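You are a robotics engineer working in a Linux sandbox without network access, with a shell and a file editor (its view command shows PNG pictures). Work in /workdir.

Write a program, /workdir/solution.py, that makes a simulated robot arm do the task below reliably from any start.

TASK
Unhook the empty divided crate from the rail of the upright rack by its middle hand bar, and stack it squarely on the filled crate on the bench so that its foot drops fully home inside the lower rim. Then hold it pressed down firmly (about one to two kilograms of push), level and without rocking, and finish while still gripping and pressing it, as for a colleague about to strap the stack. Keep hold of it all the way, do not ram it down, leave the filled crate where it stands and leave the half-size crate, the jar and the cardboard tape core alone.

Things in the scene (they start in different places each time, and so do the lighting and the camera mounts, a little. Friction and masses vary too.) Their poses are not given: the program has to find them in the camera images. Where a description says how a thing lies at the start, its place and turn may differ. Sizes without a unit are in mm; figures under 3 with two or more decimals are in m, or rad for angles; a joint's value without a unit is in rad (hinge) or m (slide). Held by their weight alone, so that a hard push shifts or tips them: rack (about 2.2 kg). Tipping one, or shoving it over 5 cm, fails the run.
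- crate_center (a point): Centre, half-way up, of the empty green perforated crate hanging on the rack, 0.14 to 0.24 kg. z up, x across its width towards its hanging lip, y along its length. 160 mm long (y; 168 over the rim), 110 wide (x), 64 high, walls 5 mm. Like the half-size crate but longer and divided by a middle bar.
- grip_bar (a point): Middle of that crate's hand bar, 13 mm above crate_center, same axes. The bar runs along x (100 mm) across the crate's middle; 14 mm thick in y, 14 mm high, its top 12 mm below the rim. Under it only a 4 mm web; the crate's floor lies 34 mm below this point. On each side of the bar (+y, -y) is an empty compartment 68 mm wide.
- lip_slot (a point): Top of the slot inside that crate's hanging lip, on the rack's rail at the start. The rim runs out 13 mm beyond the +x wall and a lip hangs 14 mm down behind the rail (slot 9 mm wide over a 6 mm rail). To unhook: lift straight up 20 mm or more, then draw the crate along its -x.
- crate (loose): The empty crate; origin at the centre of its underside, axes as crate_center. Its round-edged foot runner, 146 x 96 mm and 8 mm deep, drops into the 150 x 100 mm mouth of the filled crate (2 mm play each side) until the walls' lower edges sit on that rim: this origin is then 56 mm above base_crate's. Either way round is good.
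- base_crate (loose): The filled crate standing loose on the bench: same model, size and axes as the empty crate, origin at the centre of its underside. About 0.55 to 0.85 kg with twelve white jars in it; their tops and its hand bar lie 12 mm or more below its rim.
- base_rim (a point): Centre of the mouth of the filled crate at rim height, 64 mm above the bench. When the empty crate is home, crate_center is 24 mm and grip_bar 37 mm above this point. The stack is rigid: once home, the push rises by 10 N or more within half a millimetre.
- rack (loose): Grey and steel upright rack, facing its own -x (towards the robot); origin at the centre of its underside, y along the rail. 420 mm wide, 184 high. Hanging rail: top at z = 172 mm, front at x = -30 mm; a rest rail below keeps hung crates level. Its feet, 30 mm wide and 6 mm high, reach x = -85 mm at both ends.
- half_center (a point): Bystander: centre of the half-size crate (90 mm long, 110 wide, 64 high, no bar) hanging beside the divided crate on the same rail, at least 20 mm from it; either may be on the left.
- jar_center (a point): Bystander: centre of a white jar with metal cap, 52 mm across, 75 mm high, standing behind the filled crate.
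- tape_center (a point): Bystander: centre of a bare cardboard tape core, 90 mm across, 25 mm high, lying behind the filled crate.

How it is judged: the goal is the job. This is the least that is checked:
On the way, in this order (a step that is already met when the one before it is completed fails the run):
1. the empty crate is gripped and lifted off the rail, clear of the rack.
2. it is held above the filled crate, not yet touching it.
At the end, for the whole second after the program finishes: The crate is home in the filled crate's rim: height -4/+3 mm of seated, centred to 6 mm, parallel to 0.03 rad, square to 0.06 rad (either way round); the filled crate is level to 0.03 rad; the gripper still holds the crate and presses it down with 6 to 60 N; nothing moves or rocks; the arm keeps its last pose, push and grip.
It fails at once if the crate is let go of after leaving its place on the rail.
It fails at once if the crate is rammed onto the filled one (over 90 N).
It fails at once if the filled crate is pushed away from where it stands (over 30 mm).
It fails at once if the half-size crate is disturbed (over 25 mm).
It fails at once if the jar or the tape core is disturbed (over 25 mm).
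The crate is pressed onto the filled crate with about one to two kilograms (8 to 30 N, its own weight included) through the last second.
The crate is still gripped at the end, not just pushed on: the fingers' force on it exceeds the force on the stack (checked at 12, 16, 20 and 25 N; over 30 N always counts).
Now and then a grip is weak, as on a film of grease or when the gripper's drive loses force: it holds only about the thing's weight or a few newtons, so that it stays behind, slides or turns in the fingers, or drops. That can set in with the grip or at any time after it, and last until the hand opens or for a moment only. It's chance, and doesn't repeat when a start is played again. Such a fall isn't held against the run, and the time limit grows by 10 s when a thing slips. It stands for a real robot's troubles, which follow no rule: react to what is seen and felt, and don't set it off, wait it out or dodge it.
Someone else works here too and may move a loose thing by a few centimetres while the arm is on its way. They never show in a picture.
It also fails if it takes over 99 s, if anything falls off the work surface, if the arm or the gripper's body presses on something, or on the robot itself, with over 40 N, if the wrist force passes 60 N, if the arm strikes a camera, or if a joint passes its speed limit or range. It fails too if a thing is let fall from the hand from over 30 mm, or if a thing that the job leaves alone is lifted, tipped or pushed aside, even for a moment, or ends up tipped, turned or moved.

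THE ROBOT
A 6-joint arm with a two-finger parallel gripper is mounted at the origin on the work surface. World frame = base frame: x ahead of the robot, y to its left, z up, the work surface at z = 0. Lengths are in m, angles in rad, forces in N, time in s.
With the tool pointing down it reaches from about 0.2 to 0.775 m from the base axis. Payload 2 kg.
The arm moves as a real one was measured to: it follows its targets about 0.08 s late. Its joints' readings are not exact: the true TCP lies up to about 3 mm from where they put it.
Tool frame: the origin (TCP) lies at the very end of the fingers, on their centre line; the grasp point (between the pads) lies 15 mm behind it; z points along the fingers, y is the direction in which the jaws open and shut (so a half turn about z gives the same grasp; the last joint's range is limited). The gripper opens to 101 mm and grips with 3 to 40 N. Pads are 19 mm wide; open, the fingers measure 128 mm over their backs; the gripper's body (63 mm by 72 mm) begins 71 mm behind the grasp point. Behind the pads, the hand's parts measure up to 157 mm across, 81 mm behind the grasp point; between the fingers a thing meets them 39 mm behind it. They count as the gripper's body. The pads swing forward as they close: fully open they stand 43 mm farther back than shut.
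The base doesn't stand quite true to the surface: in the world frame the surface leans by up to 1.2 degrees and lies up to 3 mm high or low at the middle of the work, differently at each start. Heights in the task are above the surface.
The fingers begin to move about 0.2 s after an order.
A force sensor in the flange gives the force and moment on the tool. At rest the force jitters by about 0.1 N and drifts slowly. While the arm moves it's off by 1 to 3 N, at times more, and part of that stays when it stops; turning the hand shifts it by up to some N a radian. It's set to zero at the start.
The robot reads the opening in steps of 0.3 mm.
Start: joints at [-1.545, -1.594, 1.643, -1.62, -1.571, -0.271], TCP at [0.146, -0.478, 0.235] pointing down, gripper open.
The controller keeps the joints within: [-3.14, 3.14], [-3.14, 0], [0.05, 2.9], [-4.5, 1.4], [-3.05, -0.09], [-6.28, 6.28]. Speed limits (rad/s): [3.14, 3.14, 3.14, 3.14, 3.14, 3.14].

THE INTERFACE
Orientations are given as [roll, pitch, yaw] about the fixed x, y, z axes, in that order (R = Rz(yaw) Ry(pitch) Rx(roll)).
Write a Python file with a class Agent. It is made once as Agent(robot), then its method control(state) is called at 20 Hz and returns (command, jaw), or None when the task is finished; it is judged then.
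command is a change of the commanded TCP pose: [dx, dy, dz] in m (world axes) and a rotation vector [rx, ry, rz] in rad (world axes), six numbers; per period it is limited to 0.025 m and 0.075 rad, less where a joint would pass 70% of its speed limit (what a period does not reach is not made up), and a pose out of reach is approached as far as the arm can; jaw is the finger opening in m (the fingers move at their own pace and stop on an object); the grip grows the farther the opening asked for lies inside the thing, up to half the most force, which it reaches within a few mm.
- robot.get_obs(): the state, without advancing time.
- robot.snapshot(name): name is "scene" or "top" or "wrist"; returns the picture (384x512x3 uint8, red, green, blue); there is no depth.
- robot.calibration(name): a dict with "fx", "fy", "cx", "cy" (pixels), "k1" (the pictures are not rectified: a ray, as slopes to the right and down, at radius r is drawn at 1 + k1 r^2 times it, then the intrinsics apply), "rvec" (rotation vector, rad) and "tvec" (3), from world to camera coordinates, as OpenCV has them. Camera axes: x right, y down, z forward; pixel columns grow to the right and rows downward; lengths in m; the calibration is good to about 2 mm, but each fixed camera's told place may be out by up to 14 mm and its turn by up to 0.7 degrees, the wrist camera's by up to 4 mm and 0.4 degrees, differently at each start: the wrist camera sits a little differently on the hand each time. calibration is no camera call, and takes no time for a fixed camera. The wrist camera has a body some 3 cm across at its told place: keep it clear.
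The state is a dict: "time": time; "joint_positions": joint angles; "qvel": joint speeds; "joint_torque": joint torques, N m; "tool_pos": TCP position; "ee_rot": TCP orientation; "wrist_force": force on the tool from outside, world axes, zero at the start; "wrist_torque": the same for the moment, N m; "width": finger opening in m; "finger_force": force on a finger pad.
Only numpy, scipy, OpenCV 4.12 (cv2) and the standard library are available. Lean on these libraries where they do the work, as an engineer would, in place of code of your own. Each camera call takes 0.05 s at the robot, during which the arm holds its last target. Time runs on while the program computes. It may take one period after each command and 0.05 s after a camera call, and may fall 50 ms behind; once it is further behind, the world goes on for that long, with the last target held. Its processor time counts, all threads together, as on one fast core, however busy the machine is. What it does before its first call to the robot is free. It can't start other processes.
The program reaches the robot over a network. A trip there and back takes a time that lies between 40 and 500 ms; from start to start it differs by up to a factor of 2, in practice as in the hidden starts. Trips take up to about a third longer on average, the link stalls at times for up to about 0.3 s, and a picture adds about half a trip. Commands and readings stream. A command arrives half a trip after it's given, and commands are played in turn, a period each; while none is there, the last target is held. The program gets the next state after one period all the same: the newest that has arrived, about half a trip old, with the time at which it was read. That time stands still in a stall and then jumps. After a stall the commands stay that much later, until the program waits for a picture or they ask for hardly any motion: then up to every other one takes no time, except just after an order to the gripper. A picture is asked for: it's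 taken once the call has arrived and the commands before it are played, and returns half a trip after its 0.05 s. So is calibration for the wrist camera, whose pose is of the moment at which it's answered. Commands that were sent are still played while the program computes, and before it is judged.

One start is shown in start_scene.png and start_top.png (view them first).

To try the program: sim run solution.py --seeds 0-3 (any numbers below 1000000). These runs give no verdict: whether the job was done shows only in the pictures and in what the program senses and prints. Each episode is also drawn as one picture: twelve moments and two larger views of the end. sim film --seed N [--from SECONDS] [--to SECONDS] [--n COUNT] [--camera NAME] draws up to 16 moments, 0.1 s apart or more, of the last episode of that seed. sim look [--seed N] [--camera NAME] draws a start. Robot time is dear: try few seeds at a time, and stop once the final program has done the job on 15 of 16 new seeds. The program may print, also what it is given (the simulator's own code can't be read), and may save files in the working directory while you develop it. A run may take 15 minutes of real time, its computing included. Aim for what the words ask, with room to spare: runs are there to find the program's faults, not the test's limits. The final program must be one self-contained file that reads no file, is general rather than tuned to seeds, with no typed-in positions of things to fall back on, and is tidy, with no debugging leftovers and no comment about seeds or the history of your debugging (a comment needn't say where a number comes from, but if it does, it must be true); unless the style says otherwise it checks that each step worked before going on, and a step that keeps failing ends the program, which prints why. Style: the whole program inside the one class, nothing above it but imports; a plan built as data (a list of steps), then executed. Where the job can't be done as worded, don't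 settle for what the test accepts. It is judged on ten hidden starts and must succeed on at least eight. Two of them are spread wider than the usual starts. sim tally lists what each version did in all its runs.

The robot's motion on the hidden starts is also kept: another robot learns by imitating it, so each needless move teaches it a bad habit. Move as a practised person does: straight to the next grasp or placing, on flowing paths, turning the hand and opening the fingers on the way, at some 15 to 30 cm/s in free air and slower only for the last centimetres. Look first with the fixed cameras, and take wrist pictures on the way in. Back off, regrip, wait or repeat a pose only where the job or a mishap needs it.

View /workdir/start_scene.png

View /workdir/start_top.png

```bash
cd /workdir; ls -la; sim --help; sim run --help; sim look --help; sim film --help; nproc; python3 -V; python3 -c "import scipy,numpy;print(scipy.__version__,numpy.__version__)"; pip list 2>/dev/null
```

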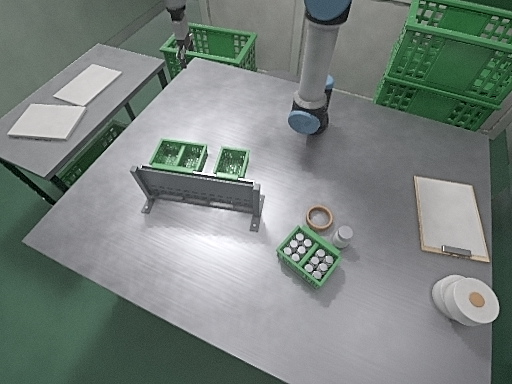

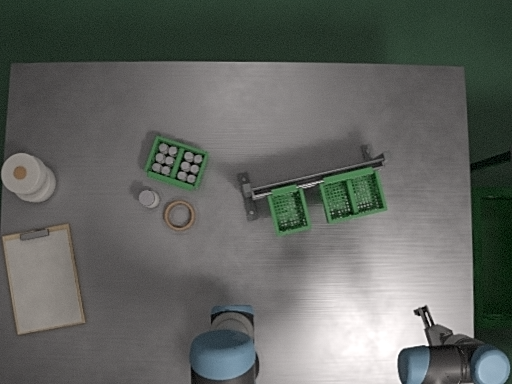

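```text
total 576
drwxr-xr-x  3 agent agent   4096 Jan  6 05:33 .
drwxr-xr-x 23 root  root    4096 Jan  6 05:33 ..
drwxr-xr-x  2 agent agent   4096 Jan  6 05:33 pics
-rw-r--r--  1 agent agent 295190 Jan  1  1970 start_scene.png
-rw-r--r--  1 agent agent 276875 Jan  1  1970 start_top.png
usage: sim [-h] {run,look,film,tally} ...

positional arguments:
  {run,look,film,tally}

options:
  -h, --help            show this help message and exit
usage: sim run [-h] [--seeds SEEDS] [--film] program

positional arguments:
  program

options:
  -h, --help     show this help message and exit
  --seeds SEEDS
  --film
usage: sim look [-h] [--seed SEED] [--camera CAMERA]

options:
  -h, --help       show this help message and exit
  --seed SEED
  --camera CAMERA
usage: sim film [-h] [--seed SEED] [--from START] [--to STOP] [--n N]
                [--camera CAMERA]

options:
  -h, --help       show this help message and exit
  --seed SEED
  --from START
  --to STOP
  --n N
  --camera CAMERA
4
Python 3.13.15
1.16.1 2.3.5
```

```bash
cd /workdir; for s in 0 1 2 3 4 5; do sim look --seed $s --camera top; done; sim look --seed 0 --camera wrist;sim look --seed 0 --camera scene; sim look --seed 1; ls pics; sim tally
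```

```text
picture: /workdir/pics/look_1.png
picture: /workdir/pics/look_2.png
picture: /workdir/pics/look_3.png
picture: /workdir/pics/look_4.png
picture: /workdir/pics/look_5.png
picture: /workdir/pics/look_6.png
picture: /workdir/pics/look_7.png
picture: /workdir/pics/look_8.png
picture: /workdir/pics/look_9.png
look_1.png
look_2.png
look_3.png
look_4.png
look_5.png
look_6.png
look_7.png
look_8.png
look_9.png
no runs yet
```

```bash
cd /workdir; for s in 6 7 8 9 10 11; do sim look --seed $s --camera top; done; python3 -c "
import cv2,numpy as np
I=[cv2.imread(f'pics/look_{i}.png') for i in [1,2,3,4,5,6,10,11,12,13,14,15]]
print([i.shape for i in I])
I=[cv2.resize(i,(512,384)) for i in I]
cv2.imwrite('m.png',np.vstack([np.hstack(I[k:k+3]) for k in range(0,12,3)]))
"
```

View /workdir/m.png

View /workdir/pics/look_7.png

```text
picture: /workdir/pics/look_10.png
picture: /workdir/pics/look_11.png
picture: /workdir/pics/look_12.png
picture: /workdir/pics/look_13.png
picture: /workdir/pics/look_14.png
picture: /workdir/pics/look_15.png
[(384, 512, 3), (384, 512, 3), (384, 512, 3), (384, 512, 3), (384, 512, 3), (384, 512, 3), (384, 512, 3), (384, 512, 3), (384, 512, 3), (384, 512, 3), (384, 512, 3), (384, 512, 3)]
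```

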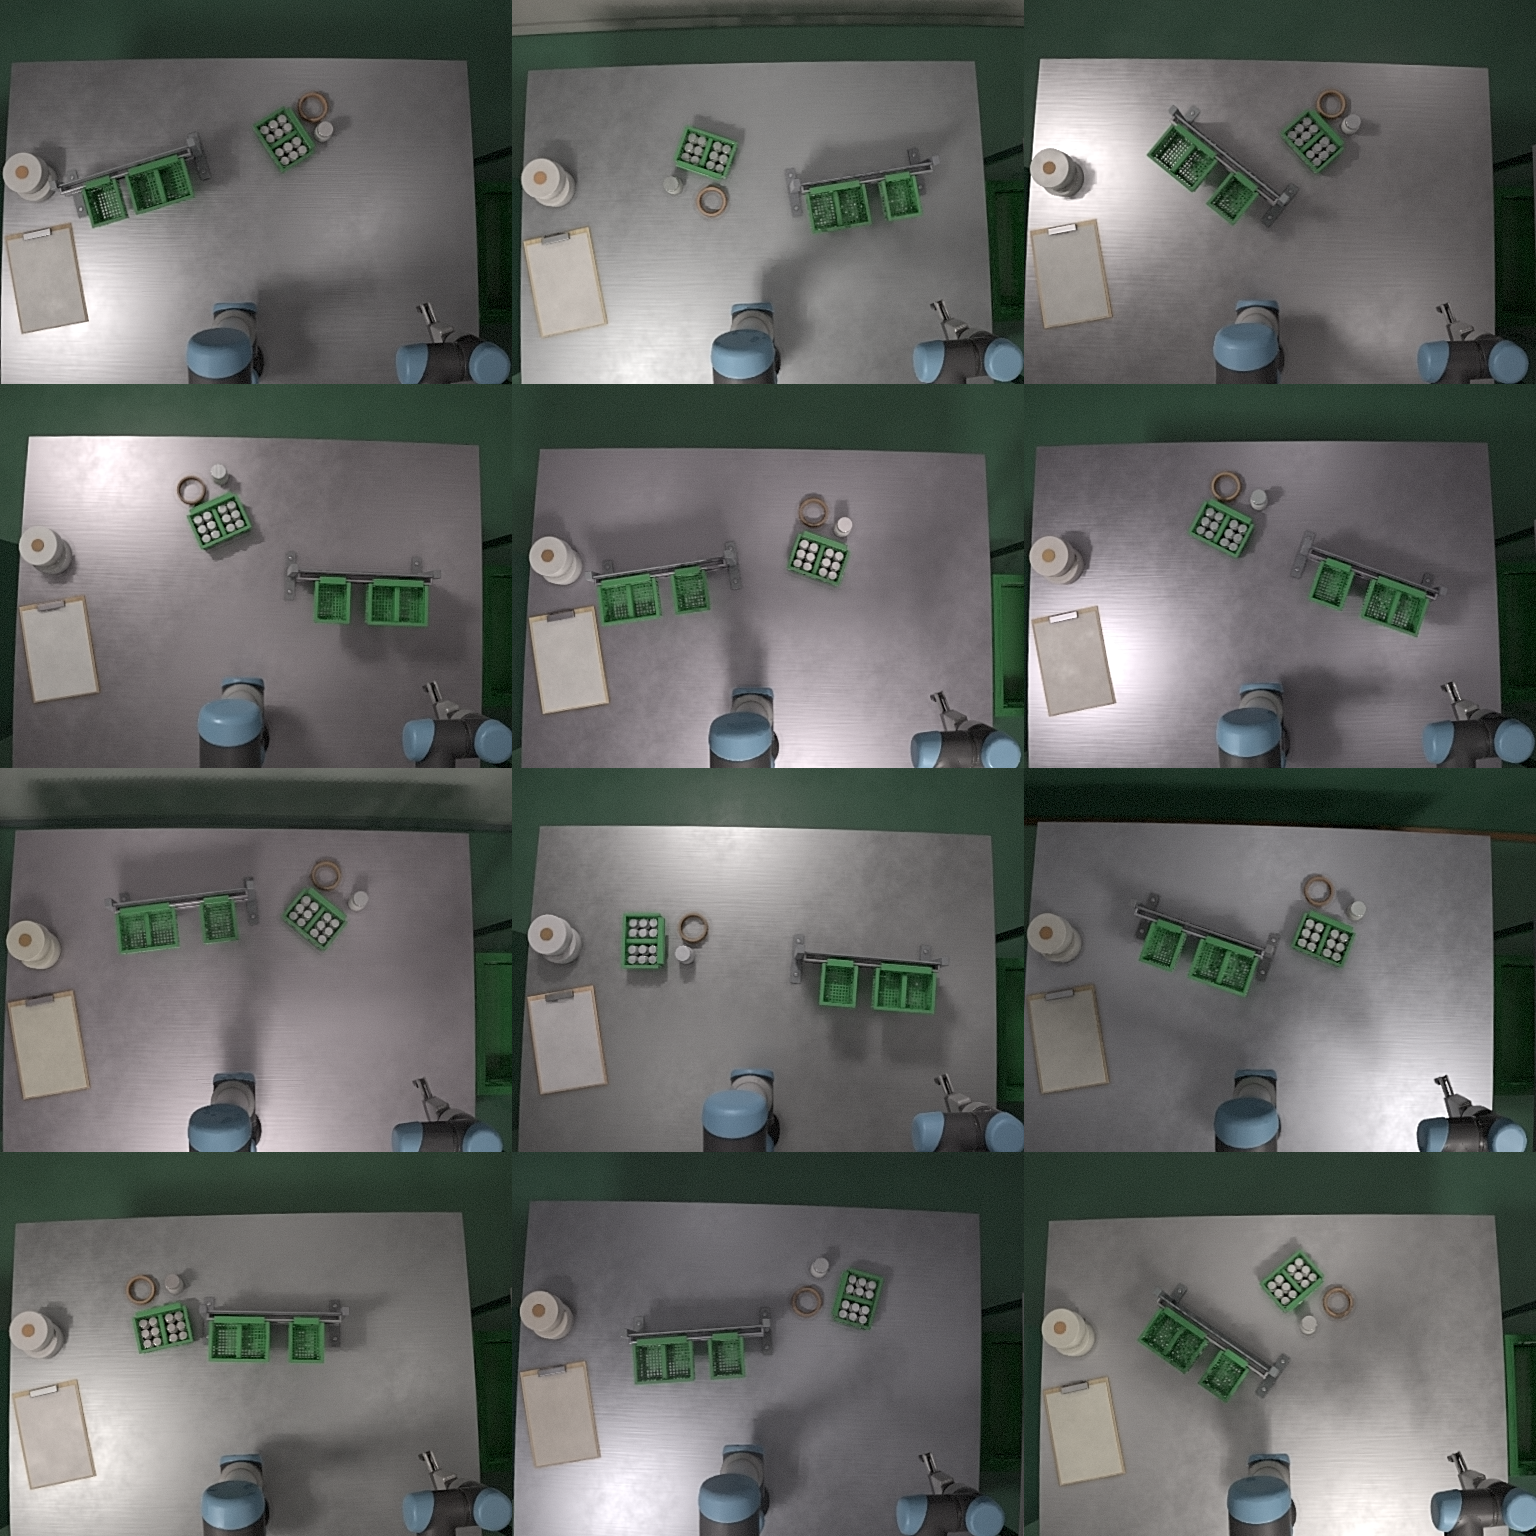

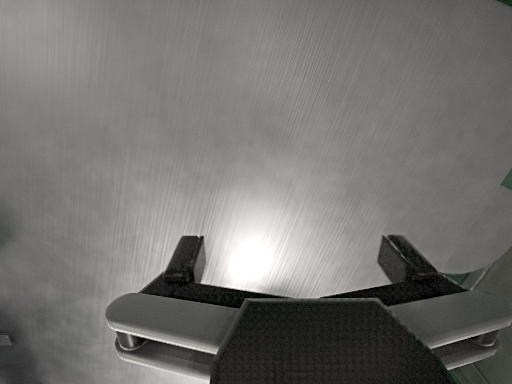

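```bash
cd /workdir; mkdir -p d; cat > probe.py <<'E'
import numpy as np, pickle, time
class Agent:
    def __init__(s, robot):
        s.r=robot
        o=robot.get_obs(); print(o)
        D={'obs':o}
        for n in ['top','scene','wrist']:
            D[n]=robot.snapshot(n); print(n,robot.get_obs()['time'])
            D[n+'_c']=robot.calibration(n); print(D[n+'_c'],robot.get_obs()['time'])
        pickle.dump(D,open('d/p_%d.pkl'%int(time.time()*10),'wb'))
        s.k=0
    def control(s,st):
        s.k+=1
        print(st['time'],st['width'],st['tool_pos'],st['wrist_force'])
        if s.k>30: return None
        return [0,0,0.005*(s.k<10),0,0,0],0.04
E
sim run probe.py --seeds 0; ls d
```

```text
seed 0: ran (5.61 s)
  peaks (forces smoothed over 0.04 s; joint_speed as a share of its limit): {'wrist_N': 1.05, 'joint_speed': 0.08}
  printed:
    {'time': 0.0, 'joint_positions': array([-1.5453  , -1.5939  ,  1.6434  , -1.6203  , -1.5708  , -0.271308]), 'qvel': array([ 1.14803740e-03,  1.91376758e-06, -9.37563212e-04, -1.62952933e-03,
           -7.02201853e-04, -4.46524343e-04]), 'joint_torque': array([-1.33196333e-01, -2.10805112e+01, -2.25292920e+01, -2.45966865e+00,
           -5.29097385e-03,  1.71771564e-02]), 'tool_pos': array([ 0.14623555, -0.47813022,  0.23499387]), 'ee_rot': array([ 3.14158813e+00, -2.55445470e-06, -1.27399200e+00]), 'wrist_force': array([0., 0., 0.]), 'wrist_torque': array([-8.06386705e-05, -1.13461186e-03,  6.86338511e-04]), 'finger_force': 0.0, 'width': 0.10082}
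    top 0.5
    {'fx': 472.4177915963085, 'fy': 472.4177915963085, 'cx': 252.94178517828004, 'cy': 188.51788833072735, 'k1': -0.10237927526816044, 'rvec': array([ 2.15655412, -2.18585323,  0.08627922]), 'tvec': array([-0.03679523,  0.53368214,  1.42160386])} 0.5
    scene 1.2083
    {'fx': 278.90160079113053, 'fy': 278.90160079113053, 'cx': 254.61467386289746, 'cy': 190.9573837464934, 'k1': -0.03947293302335609, 'rvec': array([ 1.52095638,  2.32097843, -0.5984027 ]), 'tvec': array([ 0.22240715, -0.32738055,  1.24834309])} 1.2083
    wrist 1.925
    {'fx': 265.0334759161253, 'fy': 265.0334759161253, 'cx': 256.7024983217443, 'cy': 191.10975366850136, 'k1': -0.01928252213375014, 'rvec': array([-0.44612361,  2.98952633,  0.60718035]), 'tvec': array([0.01915146, 0.38225121, 0.6072778 ])} 2.3667
    2.3667 0.10082 [ 0.14623555 -0.47813022  0.23499387] [-0.15155855  0.20018383 -0.20343778]
    2.4167 0.10082 [ 0.14623555 -0.47813022  0.23499387] [ 0.03068696 -0.0603486  -0.37695884]
    2.4667 0.10082 [ 0.14623555 -0.47813022  0.23499387] [ 0.19050452  0.14360294 -0.07786772]
    2.5167 0.10082 [ 0.14623555 -0.47813022  0.23499387] [ 0.1373896   0.06994646 -0.02930134]
    2.5667 0.10082 [ 0.14623555 -0.47813022  0.23499387] [ 0.13103907 -0.0935629  -0.04075173]
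    2.6167 0.10082 [ 0.14623555 -0.47813022  0.23499387] [ 0.13783153  0.08520564 -0.14461238]
    2.6667 0.10082 [ 0.14623555 -0.47813022  0.23499387] [ 0.02578852  0.04460813 -0.06323878]
    2.7167 0.10082 [ 0.14623555 -0.47813022  0.23499387] [ 0.07383468  0.29493719 -0.03473355]
    2.7667 0.10082 [ 0.14623555 -0.47813022  0.23499387] [ 0.19976265  0.28575972 -0.12106976]
    2.8167 0.10082 [ 0.14623555 -0.47813022  0.23499387] [ 0.33005479 -0.12196504 -0.19459218]
    2.8667 0.10082 [ 0.1462313  -0.47796387  0.235531  ] [-0.19039562 -0.27385911 -1.55506762]
    2.9167 0.10082 [ 0.14622351 -0.47788477  0.23860913] [ 0.57504852  0.46501481 -1.40927727]
    2.9667 0.10082 [ 0.14623258 -0.47801382  0.24325763] [ 0.09506577  0.60202058 -0.17942718]
    3.0167 0.100536 [ 0.14623505 -0.47811081  0.24826575] [-0.53982867 -1.42728365  0.3510265 ]
    3.0667 0.097696 [ 0.14623583 -0.4781413   0.25329505] [ 0.18851759  0.42963903 -0.48592776]
    3.1167 0.094004 [ 0.14623603 -0.4781493   0.25830508] [ 0.21567285  0.10919497 -1.06072226]
    3.1667 0.089176 [ 0.14623623 -0.47815689  0.26330909] [-0.38109852  0.22420126 -1.259253  ]
    3.2167 0.08378000000000001 [ 0.14623615 -0.47815389  0.26831068] [-0.29760273 -0.41345504  0.04193116]
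    3.2667 0.077532 [ 0.14623624 -0.47815743  0.27331268] [0.02819415 0.18777519 0.0170369 ]
    3.3167 0.07043200000000001 [ 0.14623381 -0.47828901  0.27776036] [ 0.09998522 -0.65173401  0.81163721]
    3.3667 0.062764 [ 0.14624179 -0.47837518  0.27968032] [-0.52089708 -0.59504974  0.14359057]
    3.4167 0.05452800000000001 [ 0.14623882 -0.47825848  0.28003497] [-0.37359788  0.08212963 -0.52078142]
    3.4667 0.045724 [ 0.14623676 -0.47817789  0.28003629] [-0.72967191  0.3191118  -0.69167998]
    3.5167 0.040328 [ 0.14623652 -0.4781683   0.28001197] [-0.69349924  0.23168078 -0.68027009]
    3.5667 0.040044 [ 0.14623564 -0.47813369  0.27999539] [-0.58801282  0.17693607 -0.43612205]
    3.6167 0.040044 [ 0.14623556 -0.47813079  0.2799931 ] [-0.67267857  0.33056391 -0.49573894]
    3.6667 0.040044 [ 0.14623556 -0.47813079  0.2799931 ] [-0.49760132  0.21949712 -0.65045835]
    3.7167 0.040044 [ 0.14623556 -0.47813079  0.2799931 ] [-0.67062576  0.48428434 -0.62372209]
    3.7667 0.040044 [ 0.14623556 -0.47813079  0.2799931 ] [-0.63750771  0.28111904 -0.55631099]
    3.8167 0.040044 [ 0.14623556 -0.47813079  0.2799931 ] [-0.47685717  0.4361282  -0.46977628]
    3.8667 0.040044 [ 0.14623546 -0.47812679  0.2799919 ] [-0.64168931  0.17204964 -0.6765205 ]
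seed 0 drawn, picture: /workdir/pics/film_1_0.png
1 run
p_17992136478.pkl
```

```bash
cd /workdir; python3 -c "
import pickle,glob,numpy as np,cv2
from scipy.spatial.transform import Rotation as R
np.set_printoptions(precision=4,suppress=True)
D=pickle.load(open(glob.glob('d/p_*')[0],'rb'))
for n in ['top','scene','wrist']:
  c=D[n+'_c'];Rc=R.from_rotvec(c['rvec']).as_matrix();print(n,-Rc.T@c['tvec'],Rc)
o=D['obs'];Rt=R.from_euler('xyz',o['ee_rot']).as_matrix();print(Rt)
print(Rt.T@(-Rc.T@c['tvec']-o['tool_pos']),Rt.T@Rc.T)
cv2.imwrite('m.png',cv2.resize(D['top'][80:250,40:360,::-1],None,fx=4,fy=4,interpolation=cv2.INTER_CUBIC))
"
```

View /workdir/m.png

View /workdir/pics/film_1_0.png

```text
top [ 0.4045 -0.057   1.463 ] [[-0.013  -0.9999 -0.0102]
 [-0.9959  0.0139 -0.0889]
 [ 0.089   0.009  -0.996 ]]
scene [0.9272 0.1319 0.9154] [[-0.3934  0.9191  0.0231]
 [ 0.7933  0.3521 -0.4967]
 [-0.4646 -0.1771 -0.8676]]
wrist [ 0.1901 -0.5576  0.4101] [[-0.9564 -0.2919 -0.0002]
 [-0.2689  0.8807  0.3901]
 [-0.1137  0.3731 -0.9208]]
[[ 0.2925 -0.9563 -0.    ]
 [-0.9563 -0.2925 -0.    ]
 [ 0.      0.     -1.    ]]
[ 0.0889 -0.0187 -0.1751] [[-0.0006 -0.9208 -0.3901]
 [ 1.     -0.0005 -0.0004]
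 [ 0.0002 -0.3901  0.9208]]
```

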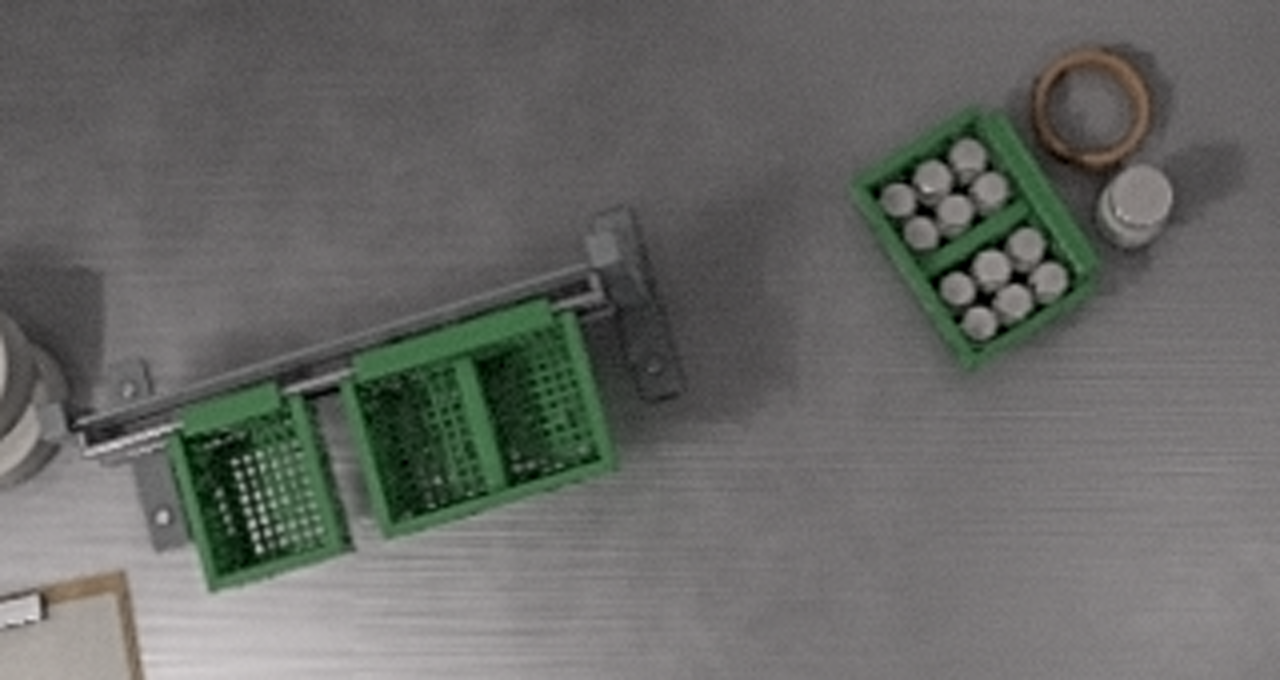

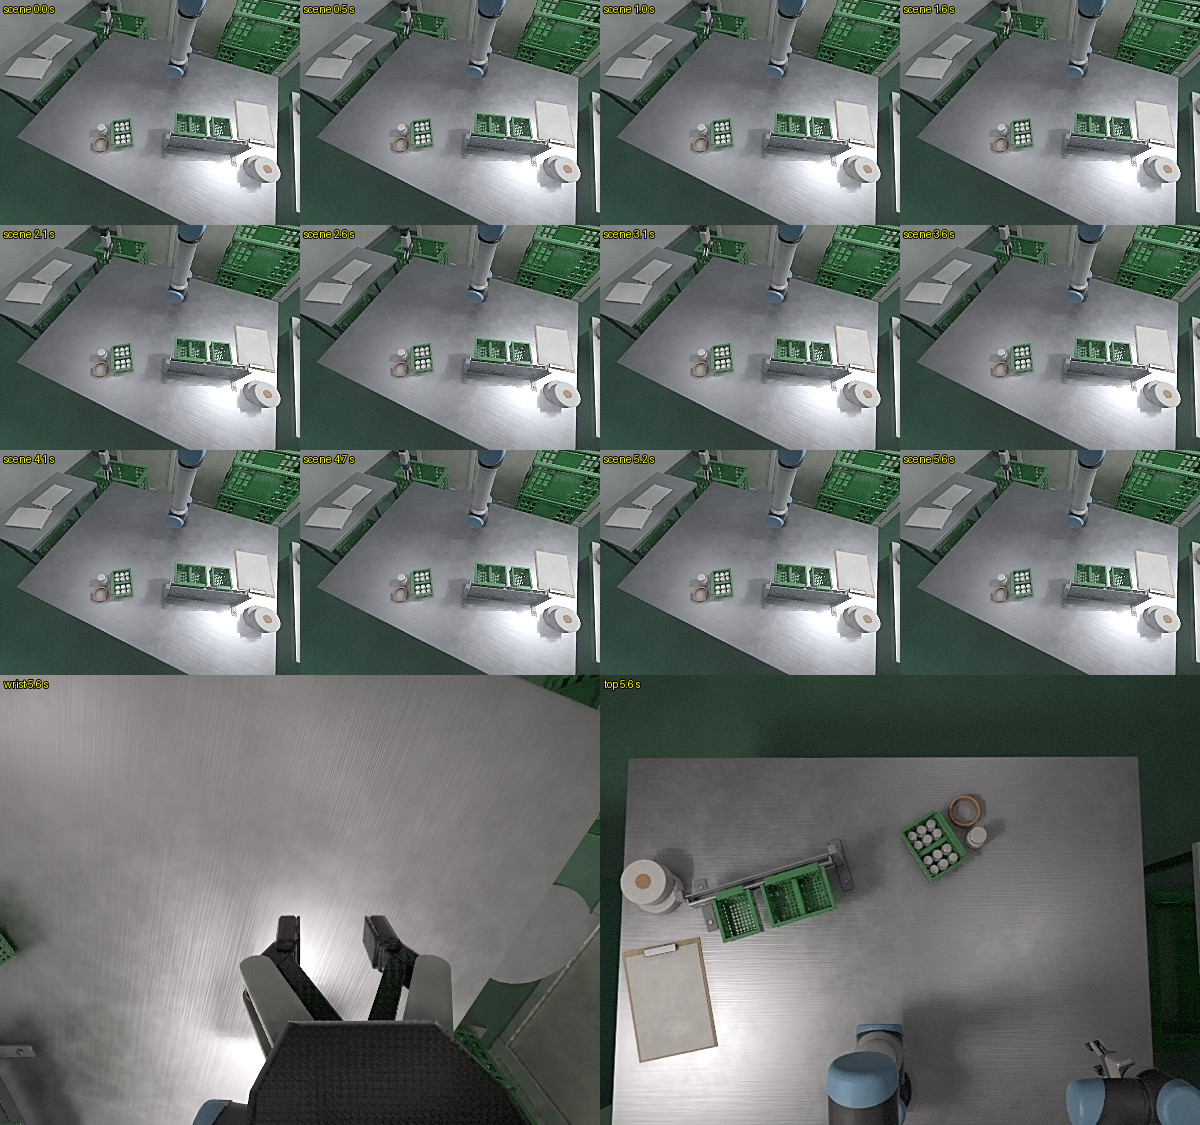

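```bash
cd /workdir; for s in 12 13 14 15 16 17 18 19 20 21 22 23; do sim look --seed $s --camera top >/dev/null; done; cat > coarse.py <<'E'
import numpy as np, cv2
from scipy.spatial.transform import Rotation as Rot
def cam(c):
    return dict(c,R=Rot.from_rotvec(c['rvec']).as_matrix(),t=np.array(c['tvec']))
def project(c,P):
    p=P@c['R'].T+c['t']; s=p[...,:2]/p[...,2:]
    s=s*(1+c['k1']*(s**2).sum(-1,keepdims=True))
    return s*[c['fx'],c['fy']]+[c['cx'],c['cy']]
def green(im):
    f=cv2.GaussianBlur(im.astype(np.float32),(0,0),0.7)
    g=(f[...,1]-np.maximum(f[...,0],f[...,2]))/(f[...,1]+25)
    return np.clip((g-0.08)/0.2,0,1)
def search(im,c,z,filled,lo=(0.15,-0.62),hi=(0.88,0.62),res=0.004):
    X,Y=np.meshgrid(np.arange(lo[0],hi[0],res),np.arange(lo[1],hi[1],res),indexing='ij')
    uv=project(c,np.dstack([X,Y,np.full_like(X,z)])).astype(np.float32)
    G=cv2.remap(green(im),uv,None,cv2.INTER_LINEAR)
    n=int(0.125/res);a,b=np.meshgrid(*[np.arange(-n,n+1)*res]*2,indexing='ij')
    best=(-9,)
    for yaw in np.arange(-90,90,4)*np.pi/180:
        x=np.abs(a*np.cos(yaw)+b*np.sin(yaw));y=np.abs(-a*np.sin(yaw)+b*np.cos(yaw))
        d=np.maximum(x-0.063,y-0.084)
        rim=(d<0)&(d>-0.010)|(y<0.007)&(d<0); out=(d>0.004)&(d<0.018); inn=(d<-0.018)&(y>0.013)
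        T=rim/rim.sum()-out/out.sum()+(-0.7 if filled else 0.5)*inn/inn.sum()
        S=cv2.matchTemplate(G,T.astype(np.float32),cv2.TM_CCORR)
        i,j=np.unravel_index(S.argmax(),S.shape)
        if S[i,j]>best[0]: best=(S[i,j],X[i+n,j+n],Y[i+n,j+n],yaw)
    return best
if __name__=='__main__':
    import pickle,glob,time
    D=pickle.load(open(glob.glob('d/p_*')[0],'rb'));c=cam(D['top_c'])
    O=[]
    for i in [1,2,3,4,5,6]+list(range(10,28)):
        im=cv2.imread(f'pics/look_{i}.png');o=im.copy();t=time.time()
        for z,f,col in[(0.176,0,(0,0,255)),(0.064,1,(255,0,0))]:
            s,x,y,w=search(im[...,::-1],c,z,f);print(np.round([s,x,y,w],3),end=' ')
            P=Rot.from_euler('z',w).apply([[.063,.084,0],[-.063,.084,0],[-.063,-.084,0],[.063,-.084,0]])+[x,y,z]
            cv2.polylines(o,[project(c,P).round().astype(np.int32)],True,col)
        print(time.time()-t);O.append(o[30:290])
    cv2.imwrite('m.png',np.vstack([np.hstack(O[k:k+4]) for k in range(0,24,4)]))
E
python3 coarse.py
```

View /workdir/m.png

```text
[1.228 0.538 0.212 0.244] [ 0.624  0.678 -0.14  -1.012] 0.05774259567260742
[ 1.069  0.47  -0.248  0.175] [ 0.649  0.638  0.132 -0.314] 0.048789262771606445
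[ 0.885  0.61   0.208 -0.733] [ 0.566  0.674 -0.156 -0.873] 0.048380374908447266
[ 1.293  0.434 -0.436 -0.035] [0.585 0.69  0.06  0.384] 0.04839491844177246
[1.156 0.454 0.332 0.105] [ 0.48   0.57  -0.204 -0.384] 0.04882478713989258
[ 1.084  0.43  -0.364 -0.384] [ 0.601  0.666  0.12  -0.524] 0.05011343955993652
[1.098 0.606 0.248 0.105] [ 0.489  0.642 -0.232 -0.733] 0.05040621757507324
[ 1.251  0.43  -0.424 -0.105] [ 0.672  0.582  0.324 -1.571] 0.04932355880737305
[ 1.193  0.502  0.104 -0.314] [ 0.585  0.582 -0.184 -0.384] 0.0498814582824707
[ 1.195  0.53  -0.008 -0.035] [0.65  0.574 0.228 0.244] 0.050870656967163086
[0.705 0.474 0.232 0.105] [ 0.51   0.65  -0.32   1.292] 0.05010080337524414
[ 1.17   0.53   0.236 -0.593] [ 0.565  0.706 -0.092  0.733] 0.05021476745605469
[ 1.032  0.538 -0.336 -0.314] [0.596 0.546 0.096 1.222] 0.04957866668701172
[ 0.947  0.446 -0.256 -0.454] [0.314 0.586 0.176 1.082] 0.04977869987487793
[ 1.219  0.598 -0.216  0.244] [0.619 0.602 0.248 1.292] 0.05055356025695801
[ 0.945  0.526  0.292 -0.524] [ 0.204  0.65  -0.212  0.384] 0.05095958709716797
[ 0.852  0.482 -0.324  0.105] [0.542 0.53  0.212 1.501] 0.049703121185302734
[1.01  0.494 0.112 0.175] [ 0.595  0.57  -0.324 -0.942] 0.049836158752441406
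[ 1.13   0.538 -0.044 -0.175] [0.634 0.63  0.208 0.384] 0.04976034164428711
[ 0.918  0.442 -0.04   0.244] [0.386 0.686 0.196 1.152] 0.04990673065185547
[0.539 0.602 0.344 1.082] [0.596 0.614 0.384 1.012] 0.05085587501525879
[ 0.756  0.502  0.156 -0.454] [ 0.378  0.602 -0.136 -0.942] 0.05071234703063965
[ 1.158  0.542 -0.144 -0.244] [0.505 0.602 0.228 0.733] 0.05075788497924805
[1.043 0.454 0.296 0.105] [ 0.428  0.59  -0.244  1.431] 0.049967288970947266
```

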